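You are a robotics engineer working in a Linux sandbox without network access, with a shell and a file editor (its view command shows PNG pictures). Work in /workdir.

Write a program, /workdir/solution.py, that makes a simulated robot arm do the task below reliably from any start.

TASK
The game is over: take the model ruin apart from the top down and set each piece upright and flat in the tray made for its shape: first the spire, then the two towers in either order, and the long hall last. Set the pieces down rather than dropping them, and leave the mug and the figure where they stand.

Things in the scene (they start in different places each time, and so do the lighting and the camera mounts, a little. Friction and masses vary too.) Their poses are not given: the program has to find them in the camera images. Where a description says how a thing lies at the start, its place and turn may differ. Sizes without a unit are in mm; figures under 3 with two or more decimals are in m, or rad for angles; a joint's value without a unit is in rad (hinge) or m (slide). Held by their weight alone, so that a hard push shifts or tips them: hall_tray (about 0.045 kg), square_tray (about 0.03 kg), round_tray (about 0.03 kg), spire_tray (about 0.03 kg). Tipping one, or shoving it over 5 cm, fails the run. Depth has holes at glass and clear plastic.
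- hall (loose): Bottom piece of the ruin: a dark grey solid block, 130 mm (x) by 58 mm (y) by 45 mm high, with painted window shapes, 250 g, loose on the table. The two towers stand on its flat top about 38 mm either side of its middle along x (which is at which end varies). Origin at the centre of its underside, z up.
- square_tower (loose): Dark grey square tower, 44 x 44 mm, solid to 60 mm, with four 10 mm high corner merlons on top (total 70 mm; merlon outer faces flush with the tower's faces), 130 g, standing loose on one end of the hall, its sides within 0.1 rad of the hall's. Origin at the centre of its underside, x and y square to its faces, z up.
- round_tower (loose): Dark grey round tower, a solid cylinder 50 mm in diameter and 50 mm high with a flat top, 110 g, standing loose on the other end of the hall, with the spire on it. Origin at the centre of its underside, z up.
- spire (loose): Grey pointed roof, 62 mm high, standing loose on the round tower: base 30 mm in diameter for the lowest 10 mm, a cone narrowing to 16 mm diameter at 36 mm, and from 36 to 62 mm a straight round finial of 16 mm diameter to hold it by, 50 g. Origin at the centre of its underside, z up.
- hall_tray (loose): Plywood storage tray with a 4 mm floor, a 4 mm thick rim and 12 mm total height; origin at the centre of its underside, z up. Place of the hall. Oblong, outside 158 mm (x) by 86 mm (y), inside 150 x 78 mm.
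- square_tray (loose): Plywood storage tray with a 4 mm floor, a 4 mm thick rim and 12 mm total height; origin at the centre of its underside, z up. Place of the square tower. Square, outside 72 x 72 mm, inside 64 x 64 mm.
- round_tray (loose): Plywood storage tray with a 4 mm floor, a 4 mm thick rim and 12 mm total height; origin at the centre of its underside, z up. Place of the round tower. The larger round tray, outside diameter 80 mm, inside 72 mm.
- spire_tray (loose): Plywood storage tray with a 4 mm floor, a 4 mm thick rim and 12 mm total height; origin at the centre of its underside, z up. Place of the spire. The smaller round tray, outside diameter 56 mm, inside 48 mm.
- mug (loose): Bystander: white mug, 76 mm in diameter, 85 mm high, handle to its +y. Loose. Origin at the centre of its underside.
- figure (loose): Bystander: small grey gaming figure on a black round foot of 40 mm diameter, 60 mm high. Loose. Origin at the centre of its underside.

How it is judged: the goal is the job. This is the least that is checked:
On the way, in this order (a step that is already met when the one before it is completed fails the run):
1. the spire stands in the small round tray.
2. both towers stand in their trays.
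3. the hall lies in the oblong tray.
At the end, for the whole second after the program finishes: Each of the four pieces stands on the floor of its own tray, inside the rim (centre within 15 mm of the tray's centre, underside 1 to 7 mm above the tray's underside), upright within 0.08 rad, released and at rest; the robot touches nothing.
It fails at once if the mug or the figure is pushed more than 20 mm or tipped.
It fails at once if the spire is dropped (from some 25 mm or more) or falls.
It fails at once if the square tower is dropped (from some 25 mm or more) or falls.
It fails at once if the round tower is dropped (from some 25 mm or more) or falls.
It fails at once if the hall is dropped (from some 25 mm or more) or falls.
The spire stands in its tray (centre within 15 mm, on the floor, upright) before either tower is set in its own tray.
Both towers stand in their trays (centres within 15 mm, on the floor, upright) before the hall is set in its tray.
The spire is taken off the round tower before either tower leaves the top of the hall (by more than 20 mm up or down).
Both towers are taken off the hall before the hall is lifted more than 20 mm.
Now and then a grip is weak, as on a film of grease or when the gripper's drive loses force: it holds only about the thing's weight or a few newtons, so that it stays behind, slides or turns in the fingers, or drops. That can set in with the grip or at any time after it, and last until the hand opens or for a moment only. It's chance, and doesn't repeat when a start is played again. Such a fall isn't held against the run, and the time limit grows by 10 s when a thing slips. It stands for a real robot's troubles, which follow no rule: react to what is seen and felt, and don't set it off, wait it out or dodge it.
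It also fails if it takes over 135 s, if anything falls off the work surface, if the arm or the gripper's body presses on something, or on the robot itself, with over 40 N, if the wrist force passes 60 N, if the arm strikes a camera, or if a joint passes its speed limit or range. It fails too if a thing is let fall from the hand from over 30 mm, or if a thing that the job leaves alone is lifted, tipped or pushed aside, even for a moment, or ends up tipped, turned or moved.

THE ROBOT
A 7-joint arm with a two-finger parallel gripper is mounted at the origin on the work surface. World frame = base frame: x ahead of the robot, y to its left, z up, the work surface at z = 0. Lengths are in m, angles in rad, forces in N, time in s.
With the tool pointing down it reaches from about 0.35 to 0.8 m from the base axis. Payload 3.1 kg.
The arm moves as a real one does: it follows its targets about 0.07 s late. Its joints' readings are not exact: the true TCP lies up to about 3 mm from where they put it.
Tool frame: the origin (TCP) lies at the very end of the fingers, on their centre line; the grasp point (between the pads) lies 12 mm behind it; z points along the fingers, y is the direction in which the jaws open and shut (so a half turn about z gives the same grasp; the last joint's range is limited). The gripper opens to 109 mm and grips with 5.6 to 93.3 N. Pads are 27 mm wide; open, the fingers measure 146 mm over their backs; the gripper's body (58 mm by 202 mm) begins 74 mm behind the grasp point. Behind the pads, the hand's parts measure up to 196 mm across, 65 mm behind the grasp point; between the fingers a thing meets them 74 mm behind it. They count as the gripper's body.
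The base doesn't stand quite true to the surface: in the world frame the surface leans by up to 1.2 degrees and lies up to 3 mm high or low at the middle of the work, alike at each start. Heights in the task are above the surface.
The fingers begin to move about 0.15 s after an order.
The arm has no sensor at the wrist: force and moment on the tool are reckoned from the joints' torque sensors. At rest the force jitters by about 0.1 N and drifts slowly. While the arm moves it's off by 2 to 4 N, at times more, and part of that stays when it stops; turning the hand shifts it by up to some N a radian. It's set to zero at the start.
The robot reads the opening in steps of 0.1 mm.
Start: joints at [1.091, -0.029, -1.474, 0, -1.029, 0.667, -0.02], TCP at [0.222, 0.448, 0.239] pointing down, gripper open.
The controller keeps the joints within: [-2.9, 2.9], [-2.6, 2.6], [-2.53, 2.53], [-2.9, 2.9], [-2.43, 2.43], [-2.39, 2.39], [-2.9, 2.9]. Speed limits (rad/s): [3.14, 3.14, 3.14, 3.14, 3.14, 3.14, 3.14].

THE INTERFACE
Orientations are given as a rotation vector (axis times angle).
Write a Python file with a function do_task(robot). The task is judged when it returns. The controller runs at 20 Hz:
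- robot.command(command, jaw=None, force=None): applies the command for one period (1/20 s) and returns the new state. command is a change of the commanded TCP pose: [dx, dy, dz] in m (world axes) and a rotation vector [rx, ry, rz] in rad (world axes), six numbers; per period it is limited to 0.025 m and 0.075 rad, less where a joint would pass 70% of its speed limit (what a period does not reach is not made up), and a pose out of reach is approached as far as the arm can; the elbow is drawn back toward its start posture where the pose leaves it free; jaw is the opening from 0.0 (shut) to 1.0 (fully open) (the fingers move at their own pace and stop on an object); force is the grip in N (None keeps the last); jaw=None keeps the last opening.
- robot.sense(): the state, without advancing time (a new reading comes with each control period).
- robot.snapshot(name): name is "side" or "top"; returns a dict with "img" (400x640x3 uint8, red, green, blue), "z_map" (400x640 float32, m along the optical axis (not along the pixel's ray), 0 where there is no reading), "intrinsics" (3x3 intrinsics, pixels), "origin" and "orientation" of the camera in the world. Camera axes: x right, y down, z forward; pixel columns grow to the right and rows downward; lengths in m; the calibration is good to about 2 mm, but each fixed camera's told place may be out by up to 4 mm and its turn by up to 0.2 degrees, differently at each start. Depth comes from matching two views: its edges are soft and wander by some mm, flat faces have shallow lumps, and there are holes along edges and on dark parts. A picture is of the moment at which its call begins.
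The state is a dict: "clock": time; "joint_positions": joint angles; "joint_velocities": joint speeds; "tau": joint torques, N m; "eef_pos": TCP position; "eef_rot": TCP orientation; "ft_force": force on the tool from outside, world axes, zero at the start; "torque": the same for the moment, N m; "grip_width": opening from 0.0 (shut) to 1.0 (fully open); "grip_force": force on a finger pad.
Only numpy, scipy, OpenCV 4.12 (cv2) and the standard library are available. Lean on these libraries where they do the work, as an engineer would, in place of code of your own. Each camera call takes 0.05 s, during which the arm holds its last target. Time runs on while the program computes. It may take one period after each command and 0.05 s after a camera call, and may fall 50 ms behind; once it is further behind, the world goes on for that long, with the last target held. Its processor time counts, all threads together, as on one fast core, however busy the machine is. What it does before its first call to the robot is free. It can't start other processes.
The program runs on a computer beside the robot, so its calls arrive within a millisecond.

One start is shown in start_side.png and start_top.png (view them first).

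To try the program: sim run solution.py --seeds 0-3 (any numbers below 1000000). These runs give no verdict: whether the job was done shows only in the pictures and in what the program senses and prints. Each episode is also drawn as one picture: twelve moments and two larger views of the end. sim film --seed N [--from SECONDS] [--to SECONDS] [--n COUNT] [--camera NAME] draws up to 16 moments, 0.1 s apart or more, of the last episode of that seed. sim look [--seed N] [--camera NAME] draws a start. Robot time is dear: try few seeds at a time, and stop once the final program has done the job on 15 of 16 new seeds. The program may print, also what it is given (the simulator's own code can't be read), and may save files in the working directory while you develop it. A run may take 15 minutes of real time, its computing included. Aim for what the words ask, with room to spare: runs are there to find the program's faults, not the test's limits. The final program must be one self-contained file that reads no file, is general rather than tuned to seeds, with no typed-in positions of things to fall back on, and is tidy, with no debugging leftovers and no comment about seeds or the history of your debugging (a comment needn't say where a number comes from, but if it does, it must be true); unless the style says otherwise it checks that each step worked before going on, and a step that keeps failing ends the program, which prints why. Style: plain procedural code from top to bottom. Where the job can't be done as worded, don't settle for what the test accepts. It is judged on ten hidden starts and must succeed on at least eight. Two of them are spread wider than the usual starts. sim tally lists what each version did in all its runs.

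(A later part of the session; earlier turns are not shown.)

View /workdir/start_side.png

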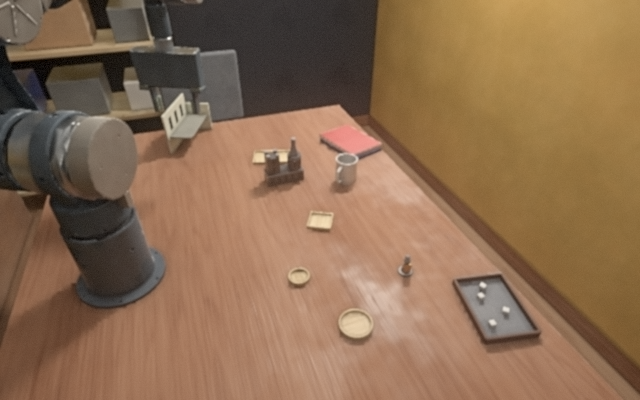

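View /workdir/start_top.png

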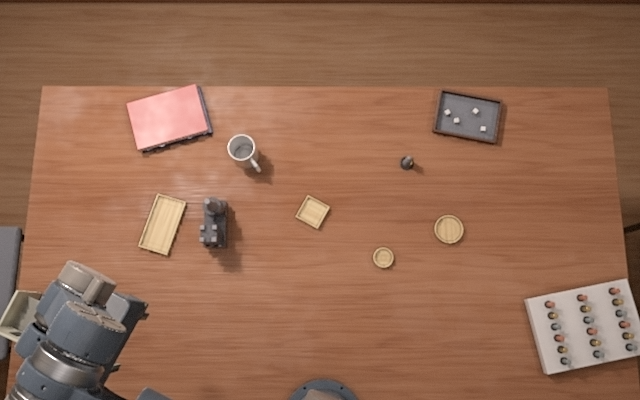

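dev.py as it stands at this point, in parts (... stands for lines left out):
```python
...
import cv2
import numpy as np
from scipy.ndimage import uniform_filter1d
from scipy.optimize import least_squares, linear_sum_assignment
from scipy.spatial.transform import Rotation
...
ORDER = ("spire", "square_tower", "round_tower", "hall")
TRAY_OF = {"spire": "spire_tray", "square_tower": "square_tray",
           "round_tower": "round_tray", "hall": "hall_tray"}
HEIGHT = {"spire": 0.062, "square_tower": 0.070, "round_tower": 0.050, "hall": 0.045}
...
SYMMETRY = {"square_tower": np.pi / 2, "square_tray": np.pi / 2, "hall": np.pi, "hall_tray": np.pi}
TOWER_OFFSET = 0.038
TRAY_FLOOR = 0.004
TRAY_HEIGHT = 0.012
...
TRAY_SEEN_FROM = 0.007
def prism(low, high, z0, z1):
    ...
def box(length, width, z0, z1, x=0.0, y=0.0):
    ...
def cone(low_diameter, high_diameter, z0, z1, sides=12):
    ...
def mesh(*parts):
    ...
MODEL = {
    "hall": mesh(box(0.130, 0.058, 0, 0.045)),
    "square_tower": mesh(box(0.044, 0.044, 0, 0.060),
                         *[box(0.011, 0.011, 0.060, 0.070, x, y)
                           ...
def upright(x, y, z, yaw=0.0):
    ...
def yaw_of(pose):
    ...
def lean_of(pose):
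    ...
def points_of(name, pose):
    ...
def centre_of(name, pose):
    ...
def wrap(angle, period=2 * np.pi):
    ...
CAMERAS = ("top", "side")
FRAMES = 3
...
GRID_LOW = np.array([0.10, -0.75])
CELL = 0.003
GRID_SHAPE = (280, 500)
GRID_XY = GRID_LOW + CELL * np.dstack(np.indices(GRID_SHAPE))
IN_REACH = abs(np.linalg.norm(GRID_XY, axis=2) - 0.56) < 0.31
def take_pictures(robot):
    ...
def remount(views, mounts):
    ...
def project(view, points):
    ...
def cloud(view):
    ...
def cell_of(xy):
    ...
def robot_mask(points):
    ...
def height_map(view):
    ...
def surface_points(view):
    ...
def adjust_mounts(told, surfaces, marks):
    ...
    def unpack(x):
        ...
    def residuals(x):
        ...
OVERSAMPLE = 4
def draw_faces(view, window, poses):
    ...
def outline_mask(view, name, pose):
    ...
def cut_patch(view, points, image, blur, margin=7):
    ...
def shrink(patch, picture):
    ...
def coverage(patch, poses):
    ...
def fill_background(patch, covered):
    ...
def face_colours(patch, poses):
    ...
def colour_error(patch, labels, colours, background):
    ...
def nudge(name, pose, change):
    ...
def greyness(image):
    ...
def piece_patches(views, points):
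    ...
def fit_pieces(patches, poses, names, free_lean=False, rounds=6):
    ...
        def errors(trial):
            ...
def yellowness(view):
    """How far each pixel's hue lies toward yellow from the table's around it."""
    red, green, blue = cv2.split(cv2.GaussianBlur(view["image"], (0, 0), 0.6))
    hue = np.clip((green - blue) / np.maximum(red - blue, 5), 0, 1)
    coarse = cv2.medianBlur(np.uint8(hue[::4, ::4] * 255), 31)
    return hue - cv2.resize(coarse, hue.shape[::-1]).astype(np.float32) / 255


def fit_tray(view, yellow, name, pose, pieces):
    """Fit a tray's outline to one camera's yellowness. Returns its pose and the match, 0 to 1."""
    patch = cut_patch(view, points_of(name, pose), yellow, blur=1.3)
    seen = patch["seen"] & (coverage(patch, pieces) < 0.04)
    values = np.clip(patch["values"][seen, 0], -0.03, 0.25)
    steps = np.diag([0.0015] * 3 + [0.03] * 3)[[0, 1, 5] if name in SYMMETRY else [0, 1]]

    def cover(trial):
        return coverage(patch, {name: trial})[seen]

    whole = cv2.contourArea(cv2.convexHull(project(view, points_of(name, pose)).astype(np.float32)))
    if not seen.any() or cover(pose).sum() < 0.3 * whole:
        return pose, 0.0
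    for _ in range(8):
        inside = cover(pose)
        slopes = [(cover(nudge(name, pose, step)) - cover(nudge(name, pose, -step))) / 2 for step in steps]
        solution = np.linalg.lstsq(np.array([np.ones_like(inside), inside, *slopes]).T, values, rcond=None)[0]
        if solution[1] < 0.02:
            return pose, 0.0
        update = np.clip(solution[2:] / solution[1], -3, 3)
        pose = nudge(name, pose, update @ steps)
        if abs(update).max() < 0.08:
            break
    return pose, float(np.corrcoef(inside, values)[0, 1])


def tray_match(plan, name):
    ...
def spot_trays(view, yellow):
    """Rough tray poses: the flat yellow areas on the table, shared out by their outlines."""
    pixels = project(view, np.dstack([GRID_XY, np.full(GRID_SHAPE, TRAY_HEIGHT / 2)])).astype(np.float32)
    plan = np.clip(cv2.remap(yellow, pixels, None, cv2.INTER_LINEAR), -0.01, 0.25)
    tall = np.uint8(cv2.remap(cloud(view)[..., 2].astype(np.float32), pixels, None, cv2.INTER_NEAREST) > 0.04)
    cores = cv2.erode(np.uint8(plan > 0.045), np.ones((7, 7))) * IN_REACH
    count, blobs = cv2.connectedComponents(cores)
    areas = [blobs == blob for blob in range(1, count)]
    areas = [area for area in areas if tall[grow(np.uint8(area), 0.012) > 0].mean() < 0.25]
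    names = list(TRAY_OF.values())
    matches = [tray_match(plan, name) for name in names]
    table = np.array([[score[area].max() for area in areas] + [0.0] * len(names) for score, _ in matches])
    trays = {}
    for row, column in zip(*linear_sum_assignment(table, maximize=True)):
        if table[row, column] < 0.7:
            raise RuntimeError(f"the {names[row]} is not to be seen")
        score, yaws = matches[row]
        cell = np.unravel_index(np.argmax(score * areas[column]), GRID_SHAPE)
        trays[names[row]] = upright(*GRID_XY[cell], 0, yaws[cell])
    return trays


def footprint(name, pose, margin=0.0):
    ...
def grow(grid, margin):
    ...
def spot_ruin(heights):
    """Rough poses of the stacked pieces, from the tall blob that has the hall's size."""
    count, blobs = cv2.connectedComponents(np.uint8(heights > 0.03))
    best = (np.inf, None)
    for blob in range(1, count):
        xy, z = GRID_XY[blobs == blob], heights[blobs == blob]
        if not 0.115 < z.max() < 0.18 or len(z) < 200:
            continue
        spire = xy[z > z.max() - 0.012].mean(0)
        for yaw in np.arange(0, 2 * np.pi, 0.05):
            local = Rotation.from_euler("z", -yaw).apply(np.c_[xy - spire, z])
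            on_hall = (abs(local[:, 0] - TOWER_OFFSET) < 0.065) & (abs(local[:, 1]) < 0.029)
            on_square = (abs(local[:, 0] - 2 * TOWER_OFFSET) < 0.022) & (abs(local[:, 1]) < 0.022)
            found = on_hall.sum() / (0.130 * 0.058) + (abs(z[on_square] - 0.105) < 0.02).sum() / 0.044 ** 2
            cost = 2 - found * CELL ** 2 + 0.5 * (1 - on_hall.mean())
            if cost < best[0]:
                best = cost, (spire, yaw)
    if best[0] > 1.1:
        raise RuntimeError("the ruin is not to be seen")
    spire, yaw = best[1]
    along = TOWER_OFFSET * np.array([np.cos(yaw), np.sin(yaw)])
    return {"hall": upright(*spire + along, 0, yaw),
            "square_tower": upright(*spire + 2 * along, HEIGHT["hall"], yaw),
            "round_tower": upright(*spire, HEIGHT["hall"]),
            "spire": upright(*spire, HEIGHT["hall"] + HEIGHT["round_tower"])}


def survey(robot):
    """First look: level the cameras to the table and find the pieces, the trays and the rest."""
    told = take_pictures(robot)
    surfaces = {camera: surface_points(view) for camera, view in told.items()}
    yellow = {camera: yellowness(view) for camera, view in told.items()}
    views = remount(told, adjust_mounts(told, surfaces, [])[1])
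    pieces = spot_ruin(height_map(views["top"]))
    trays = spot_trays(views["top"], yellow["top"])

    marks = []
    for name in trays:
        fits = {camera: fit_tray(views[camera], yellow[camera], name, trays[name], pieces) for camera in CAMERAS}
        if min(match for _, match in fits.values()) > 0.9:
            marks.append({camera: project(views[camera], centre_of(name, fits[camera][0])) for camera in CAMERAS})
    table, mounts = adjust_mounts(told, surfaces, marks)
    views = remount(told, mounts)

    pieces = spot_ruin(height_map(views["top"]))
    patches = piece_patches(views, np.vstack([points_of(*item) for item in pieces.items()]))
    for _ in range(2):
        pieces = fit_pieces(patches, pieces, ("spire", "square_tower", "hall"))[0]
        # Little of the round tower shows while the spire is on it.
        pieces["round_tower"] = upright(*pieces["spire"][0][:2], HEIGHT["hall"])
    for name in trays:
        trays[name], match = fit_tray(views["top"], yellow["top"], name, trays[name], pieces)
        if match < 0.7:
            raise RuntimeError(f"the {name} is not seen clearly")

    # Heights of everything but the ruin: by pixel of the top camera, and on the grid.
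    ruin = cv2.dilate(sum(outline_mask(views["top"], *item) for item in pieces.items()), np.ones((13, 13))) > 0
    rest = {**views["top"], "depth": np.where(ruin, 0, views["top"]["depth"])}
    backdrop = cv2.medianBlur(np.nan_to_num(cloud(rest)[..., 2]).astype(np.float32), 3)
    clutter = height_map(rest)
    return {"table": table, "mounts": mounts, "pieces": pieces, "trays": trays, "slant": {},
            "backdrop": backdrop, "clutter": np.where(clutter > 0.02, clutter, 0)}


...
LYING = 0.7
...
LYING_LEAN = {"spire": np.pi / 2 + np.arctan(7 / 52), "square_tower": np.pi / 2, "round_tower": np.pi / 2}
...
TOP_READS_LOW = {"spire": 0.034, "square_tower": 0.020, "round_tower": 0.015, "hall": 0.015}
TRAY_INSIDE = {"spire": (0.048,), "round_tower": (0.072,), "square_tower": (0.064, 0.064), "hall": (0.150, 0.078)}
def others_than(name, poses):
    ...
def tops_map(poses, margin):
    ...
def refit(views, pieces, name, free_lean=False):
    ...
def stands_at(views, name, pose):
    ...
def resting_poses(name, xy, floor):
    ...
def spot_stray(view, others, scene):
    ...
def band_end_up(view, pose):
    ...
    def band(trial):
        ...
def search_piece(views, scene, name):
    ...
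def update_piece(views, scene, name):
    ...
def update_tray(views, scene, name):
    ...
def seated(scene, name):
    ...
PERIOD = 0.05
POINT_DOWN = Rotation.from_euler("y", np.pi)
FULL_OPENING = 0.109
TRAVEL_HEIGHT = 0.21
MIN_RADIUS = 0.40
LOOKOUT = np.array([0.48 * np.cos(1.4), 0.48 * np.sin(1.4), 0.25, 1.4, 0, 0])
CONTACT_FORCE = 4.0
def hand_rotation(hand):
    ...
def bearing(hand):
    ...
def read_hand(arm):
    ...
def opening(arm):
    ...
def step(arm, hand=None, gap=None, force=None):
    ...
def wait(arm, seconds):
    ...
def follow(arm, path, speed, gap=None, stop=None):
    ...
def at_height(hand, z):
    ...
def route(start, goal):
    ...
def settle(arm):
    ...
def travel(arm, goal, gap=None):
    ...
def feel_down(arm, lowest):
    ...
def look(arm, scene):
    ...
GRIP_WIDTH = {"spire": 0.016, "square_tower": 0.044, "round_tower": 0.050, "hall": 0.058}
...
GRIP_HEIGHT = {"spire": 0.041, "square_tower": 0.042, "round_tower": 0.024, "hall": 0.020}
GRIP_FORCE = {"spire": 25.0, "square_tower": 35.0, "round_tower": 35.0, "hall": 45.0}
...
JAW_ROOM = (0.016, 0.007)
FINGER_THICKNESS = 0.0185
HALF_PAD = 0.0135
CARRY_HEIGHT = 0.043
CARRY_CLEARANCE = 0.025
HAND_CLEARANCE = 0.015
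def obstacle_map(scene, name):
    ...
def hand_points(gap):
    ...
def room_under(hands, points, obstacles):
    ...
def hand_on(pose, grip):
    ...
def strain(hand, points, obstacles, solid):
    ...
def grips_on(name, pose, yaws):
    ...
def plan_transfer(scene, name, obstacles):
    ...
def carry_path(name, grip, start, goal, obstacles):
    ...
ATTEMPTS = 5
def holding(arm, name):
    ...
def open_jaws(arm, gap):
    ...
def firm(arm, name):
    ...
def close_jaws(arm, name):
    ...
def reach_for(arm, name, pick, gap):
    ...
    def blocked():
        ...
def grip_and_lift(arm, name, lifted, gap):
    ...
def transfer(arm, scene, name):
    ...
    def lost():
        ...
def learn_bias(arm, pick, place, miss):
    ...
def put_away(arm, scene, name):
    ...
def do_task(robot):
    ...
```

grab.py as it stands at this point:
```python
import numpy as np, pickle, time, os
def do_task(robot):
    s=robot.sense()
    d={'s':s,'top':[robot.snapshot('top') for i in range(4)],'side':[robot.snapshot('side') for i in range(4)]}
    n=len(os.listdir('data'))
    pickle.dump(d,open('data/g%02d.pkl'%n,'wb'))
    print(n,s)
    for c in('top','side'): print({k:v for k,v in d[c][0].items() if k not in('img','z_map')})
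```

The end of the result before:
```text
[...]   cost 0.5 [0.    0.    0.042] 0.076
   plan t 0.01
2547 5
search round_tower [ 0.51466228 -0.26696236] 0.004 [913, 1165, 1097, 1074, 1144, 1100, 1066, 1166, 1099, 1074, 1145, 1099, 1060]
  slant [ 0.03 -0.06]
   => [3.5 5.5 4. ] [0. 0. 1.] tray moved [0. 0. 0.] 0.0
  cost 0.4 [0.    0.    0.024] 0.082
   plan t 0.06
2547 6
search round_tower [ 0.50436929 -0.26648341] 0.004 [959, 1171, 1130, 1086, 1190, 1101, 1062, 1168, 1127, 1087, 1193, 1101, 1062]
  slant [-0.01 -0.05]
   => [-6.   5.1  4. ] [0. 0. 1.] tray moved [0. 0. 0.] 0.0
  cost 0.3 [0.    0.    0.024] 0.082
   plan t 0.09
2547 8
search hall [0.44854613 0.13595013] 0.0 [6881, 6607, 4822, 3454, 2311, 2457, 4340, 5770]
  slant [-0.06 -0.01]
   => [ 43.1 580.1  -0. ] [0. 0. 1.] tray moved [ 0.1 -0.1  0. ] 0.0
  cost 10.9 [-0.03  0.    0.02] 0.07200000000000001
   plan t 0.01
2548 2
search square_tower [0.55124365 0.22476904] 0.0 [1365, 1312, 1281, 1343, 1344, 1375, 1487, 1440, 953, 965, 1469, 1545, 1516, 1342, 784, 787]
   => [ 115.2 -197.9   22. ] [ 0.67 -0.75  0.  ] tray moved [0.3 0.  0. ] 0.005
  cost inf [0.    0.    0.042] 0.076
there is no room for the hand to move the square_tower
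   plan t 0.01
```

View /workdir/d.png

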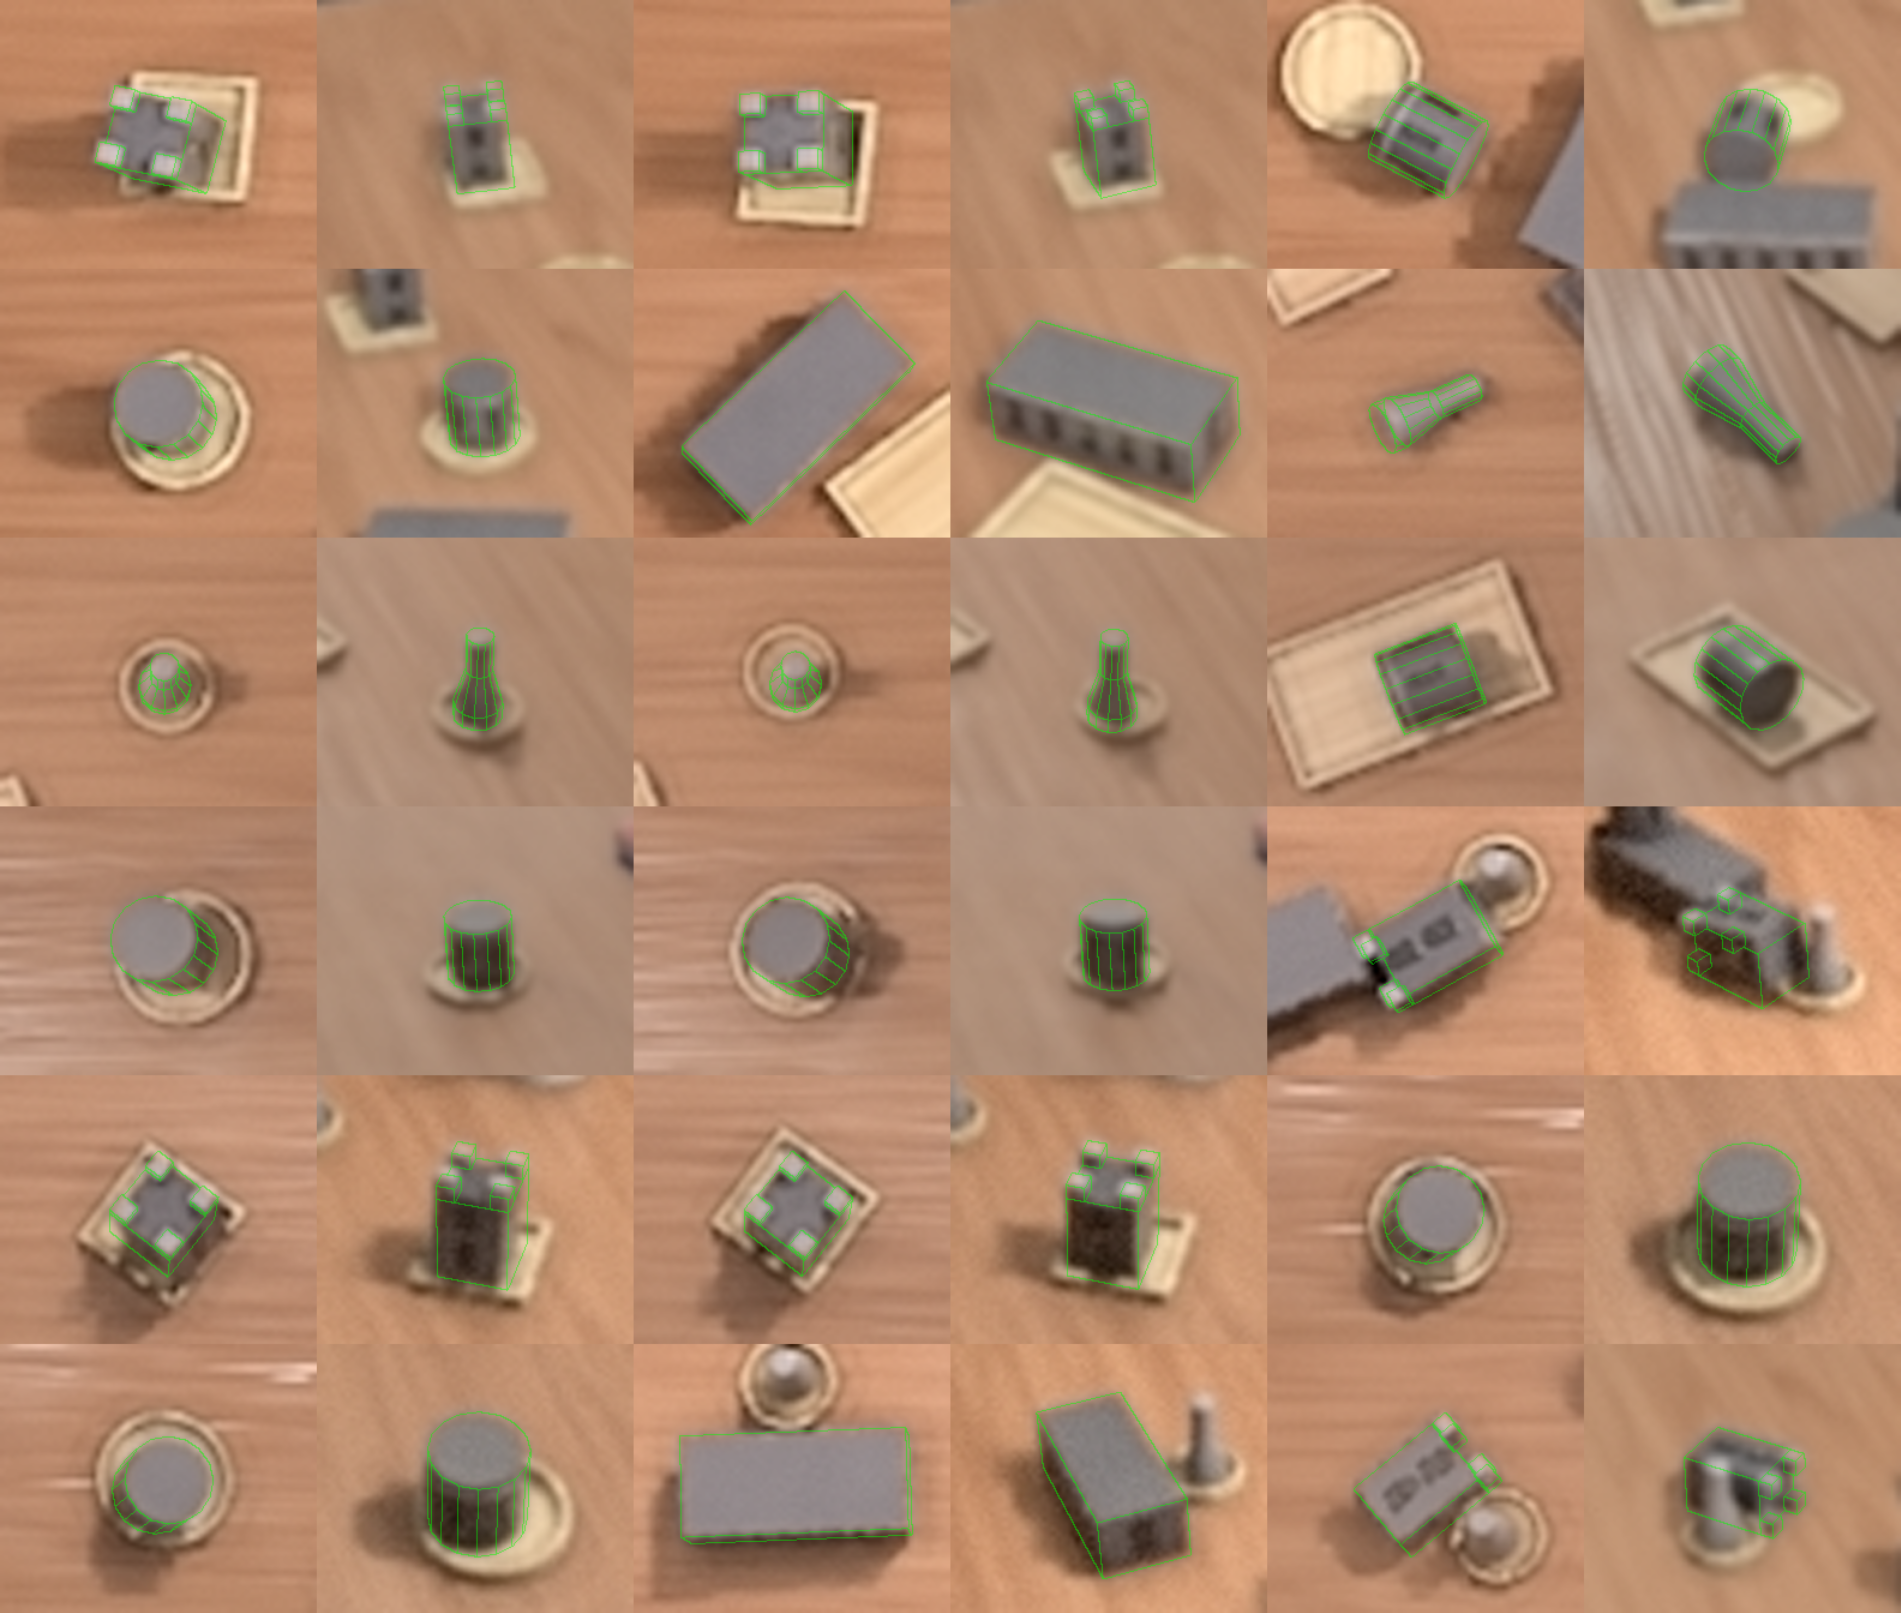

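```bash
cd /workdir; python3 - <<'E'
s=open('dev.py').read()
def rep(a,b,n=1):
    global s
    assert s.count(a)>=1,a
    s=s.replace(a,b)
rep('''def fit_tray(view, yellow, name, pose, pieces):
    """Fit a tray's outline to one camera's yellowness. Returns its pose and the match, 0 to 1."""''','''def fit_tray(view, yellow, name, pose, pieces, least_seen=0.3):
    """Fit a tray's outline to one camera's yellowness. Returns its pose and the match, 0 to 1.

    The match is 0 if less than the share least_seen of the tray is in view.
    """''')
rep('< 0.3 * whole','< least_seen * whole')
rep('''        fits = {camera: fit_tray(views[camera], yellow[camera], name, trays[name], pieces) for camera in CAMERAS}''','''        fits = {camera: fit_tray(views[camera], yellow[camera], name, trays[name], pieces, least_seen=0.65)
                for camera in CAMERAS}''')
rep('''    if best[0] > 1.1:''','''    print('ruin cost',round(best[0],2),end=' ') #DBG
    if best[0] > 1.1:''')
rep('''    trays = {}
    for row''','''    print('trays',np.sort(table,1)[:,-1].round(2),end=' ') #DBG
    trays = {}
    for row''')
rep('''    table, mounts = adjust_mounts(told, surfaces, marks)''','''    print('marks',len(marks),end=' ') #DBG
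    table, mounts = adjust_mounts(told, surfaces, marks)''')
open('dev.py','w').write(s)
E
mkdir -p old; mv data/r* old/; sed -i "s/n=len(os.listdir('data'))/n=os.getpid()/; s/data\/g%02d/data\/h%d/; /print/d" grab.py; sim run grab.py --seeds 100-123 | grep -c ran
cat > t11.py <<'E'
import pickle,glob,numpy as np,cv2,dev as S,t1
t1.S=S;T=[];W=[]
for f in sorted(glob.glob('data/h*')):
    d=pickle.load(open(f,'rb'))
    try: sc=S.survey(t1.Rb(d))
    except RuntimeError as e: print(f,e);continue
    v=S.remount(S.take_pictures(t1.Rb(d)),sc['mounts']);P=sc['pieces'];h=P['hall'];loc=lambda n:(h[1].inv().apply(P[n][0]-h[0])[:2]*1000).round()
    print(loc('square_tower'),loc('spire'),round(S.wrap(S.yaw_of(P['square_tower'])-S.yaw_of(h)),2),'r',[round(float(np.hypot(*p[0][:2])),2) for p in [h,*sc['trays'].values()]],end='')
    for n in S.ORDER:
        ob=S.obstacle_map(sc,n);S.plan_transfer(sc,n,ob);tr=sc['trays'][S.TRAY_OF[n]];P=dict(P);sc['pieces']={**sc['pieces'],n:S.upright(*tr[0][:2],.004,S.yaw_of(tr))}
    im=v['top']['image'].astype('uint8')[...,::-1].copy();L=S.draw_faces(v['top'],(0,0,640,400),sc['trays']);e=cv2.resize(np.uint8((L>0)!=np.roll(L>0,2,0))|np.uint8((L>0)!=np.roll(L>0,2,1)),(640,400),interpolation=cv2.INTER_NEAREST)>0;im[e]=(0,255,0)
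    W.append(im[100:330,110:530]);T.append(t1.overlay(v['top'],P,S.centre_of('hall',h)[None]+[0,0,.03],size=(70,70)))
cv2.imwrite('d.png',np.vstack([np.hstack(T[k:k+6]) for k in range(0,24,6)]));cv2.imwrite('e.png',np.vstack([np.hstack(W[k:k+4]) for k in range(0,24,4)]))
E
OMP_NUM_THREADS=1 python3 t11.py | sed 's/\[0\. .*//' | paste - - - -
```

View /workdir/d.png

View /workdir/e.png

```text
24
ruin cost 0.34 trays [0.99 0.97 0.99 0.98] marks 4 ruin cost 0.37 [37. -1.] [-40.  -1.] -0.04 r [0.68, 0.6, 0.59, 0.42, 0.49]  cost 0.1 	  cost 0.9 	  cost 0.1 	  cost 1.3 
ruin cost 0.24 trays [0.98 0.98 0.99 0.98] marks 4 ruin cost 0.22 [40.  4.] [-36.  -2.] 0.03 r [0.66, 0.55, 0.48, 0.45, 0.57]  cost 0.1 	  cost 0.7 	  cost 0.2 	  cost 1.4 
ruin cost 0.28 trays [0.97 0.98 0.99 0.98] marks 3 ruin cost 0.26 [37. -0.] [-40.  -0.] 0.02 r [0.62, 0.51, 0.56, 0.59, 0.67]  cost 0.2 	  cost 0.2 	  cost 0.1 	  cost 0.7 
ruin cost 0.37 trays [0.98 0.99 0.99 0.99] marks 3 ruin cost 0.32 [36. -1.] [-38.  -0.] 0.05 r [0.61, 0.54, 0.69, 0.56, 0.54]  cost 0.3 	  cost 0.4 	  cost 0.2 	  cost 0.4 
ruin cost 0.27 trays [0.99 0.98 0.99 0.98] marks 4 ruin cost 0.27 [37.  2.] [-37.   2.] -0.06 r [0.46, 0.47, 0.69, 0.57, 0.63]  cost 0.2 	  cost 0.9 	  cost 0.1 	  cost 2.0 
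ruin cost 0.19 trays [0.99 0.98 0.99 0.99] marks 3 ruin cost 0.22 [37. -1.] [-39.  -1.] -0.08 r [0.58, 0.67, 0.57, 0.56, 0.67]  cost 0.1 	  cost 0.1 	  cost 0.1 	  cost 0.4 
ruin cost 0.2 trays [0.98 0.99 0.99 0.98] marks 4 ruin cost 0.22 [37. -2.] [-40.  -2.] -0.08 r [0.62, 0.62, 0.51, 0.56, 0.43]  cost 0.3 	  cost 0.3 	  cost 0.1 	  cost 0.1 
ruin cost 0.12 trays [0.99 0.99 0.99 0.98] marks 4 ruin cost 0.14 [39. -1.] [-37.  -1.] -0.07 r [0.54, 0.65, 0.45, 0.51, 0.56]  cost 0.2 	  cost 0.8 	  cost 0.2 	  cost 0.8 
ruin cost 0.22 trays [0.98 0.99 0.98 0.98] marks 3 ruin cost 0.26 [35.  1.] [-38.   1.] 0.06 r [0.57, 0.63, 0.69, 0.7, 0.42]  cost 0.1 	  cost 0.4 	  cost 0.1 	  cost 0.9 
ruin cost 0.2 trays [0.99 0.99 0.99 0.98] marks 4 ruin cost 0.22 [38. -2.] [-38.  -3.] -0.04 r [0.59, 0.49, 0.45, 0.49, 0.66]  cost 0.2 	  cost 0.5 	  cost 0.3 	  cost 2.1 
ruin cost 0.26 trays [0.98 0.99 0.99 0.99] marks 4 ruin cost 0.28 [40.  1.] [-37.   3.] 0.01 r [0.63, 0.6, 0.49, 0.46, 0.63]  cost 0.2 	  cost 0.5 	  cost 0.1 	  cost 1.3 
ruin cost 0.16 trays [0.99 0.99 0.98 0.98] marks 4 ruin cost 0.16 [38. -1.] [-40.  -1.] 0.07 r [0.62, 0.57, 0.52, 0.7, 0.49]  cost 0.1 	  cost 0.7 	  cost 0.2 	  cost 2.5 
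ruin cost 0.19 trays [0.99 0.99 0.99 0.99] marks 3 ruin cost 0.21 [38.  1.] [-37.  -0.] -0.09 r [0.49, 0.59, 0.65, 0.46, 0.6]  cost 0.2 	  cost 0.7 	  cost 0.2 	  cost 2.6 
ruin cost 0.37 trays [0.99 0.99 0.98 0.99] marks 4 ruin cost 0.38 [37. -0.] [-37.   3.] 0.03 r [0.63, 0.66, 0.67, 0.5, 0.53]  cost 0.1 	  cost 1.0 	  cost 0.1 	  cost 1.7 
ruin cost 0.15 trays [0.98 0.99 0.99 0.98] marks 3 ruin cost 0.18 [38. -2.] [-38.  -5.] -0.06 r [0.5, 0.67, 0.63, 0.53, 0.68]  cost 0.2 	  cost 0.7 	  cost 0.2 	  cost 5.8 
ruin cost 0.2 trays [0.99 0.98 0.99 0.98] marks 4 ruin cost 0.21 [37.  1.] [-38.  -2.] -0.09 r [0.68, 0.46, 0.62, 0.5, 0.63]  cost 0.1 	  cost 0.9 	  cost 0.2 	  cost 11.3 [-0.03  0.    0.02] 0.07200000000000001
ruin cost 0.25 trays [0.98 0.99 0.99 0.99] marks 4 ruin cost 0.24 [37.  1.] [-37.   1.] -0.08 r [0.66, 0.54, 0.57, 0.49, 0.68]  cost 0.2 	  cost 0.4 	  cost 0.1 	  cost 0.9 
ruin cost 0.3 trays [0.99 0.99 0.99 0.99] marks 3 ruin cost 0.28 [38.  0.] [-40.  -2.] -0.03 r [0.57, 0.63, 0.55, 0.43, 0.57]  cost 0.2 	  cost 0.3 	  cost 0.1 	  cost 0.3 
ruin cost 0.38 trays [0.99 0.99 0.99 0.99] marks 4 ruin cost 0.34 [37. -1.] [-36.   0.] -0.0 r [0.64, 0.5, 0.7, 0.56, 0.59]  cost 0.1 	  cost 1.2 	  cost 0.1 	  cost 2.5 
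ruin cost 0.27 trays [0.99 0.98 0.99 0.98] marks 4 ruin cost 0.3 [37. -1.] [-39.  -0.] -0.02 r [0.51, 0.44, 0.59, 0.52, 0.65]  cost 0.1 	  cost 0.4 	  cost 0.2 	  cost 1.9 
ruin cost 0.25 trays [0.99 0.99 0.99 0.98] marks 3 ruin cost 0.22 [38. -2.] [-36.  -0.] 0.02 r [0.68, 0.5, 0.59, 0.46, 0.61]  cost 0.2 	  cost 0.8 	  cost 0.1 	  cost 1.2 
ruin cost 0.3 trays [0.99 0.99 0.99 0.99] marks 4 ruin cost 0.35 [36.  2.] [-40.  -2.] 0.07 r [0.55, 0.68, 0.46, 0.59, 0.46]  cost 0.2 	  cost 0.6 	  cost 0.1 	  cost 1.7 
ruin cost 0.31 trays [0.99 0.98 0.99 0.93] marks 4 ruin cost 0.26 [37. -1.] [-38.   1.] 0.06 r [0.48, 0.68, 0.57, 0.51, 0.57]  cost 0.1 	  cost 0.6 	  cost 0.1 	  cost 0.9 
ruin cost 0.35 trays [0.98 0.99 0.99 0.99] marks 4 ruin cost 0.33 [38.  0.] [-36.   1.] -0.1 r [0.55, 0.54, 0.56, 0.72, 0.55]  cost 0.3 	  cost 0.7 	  cost 0.3 	  cost 1.1
```

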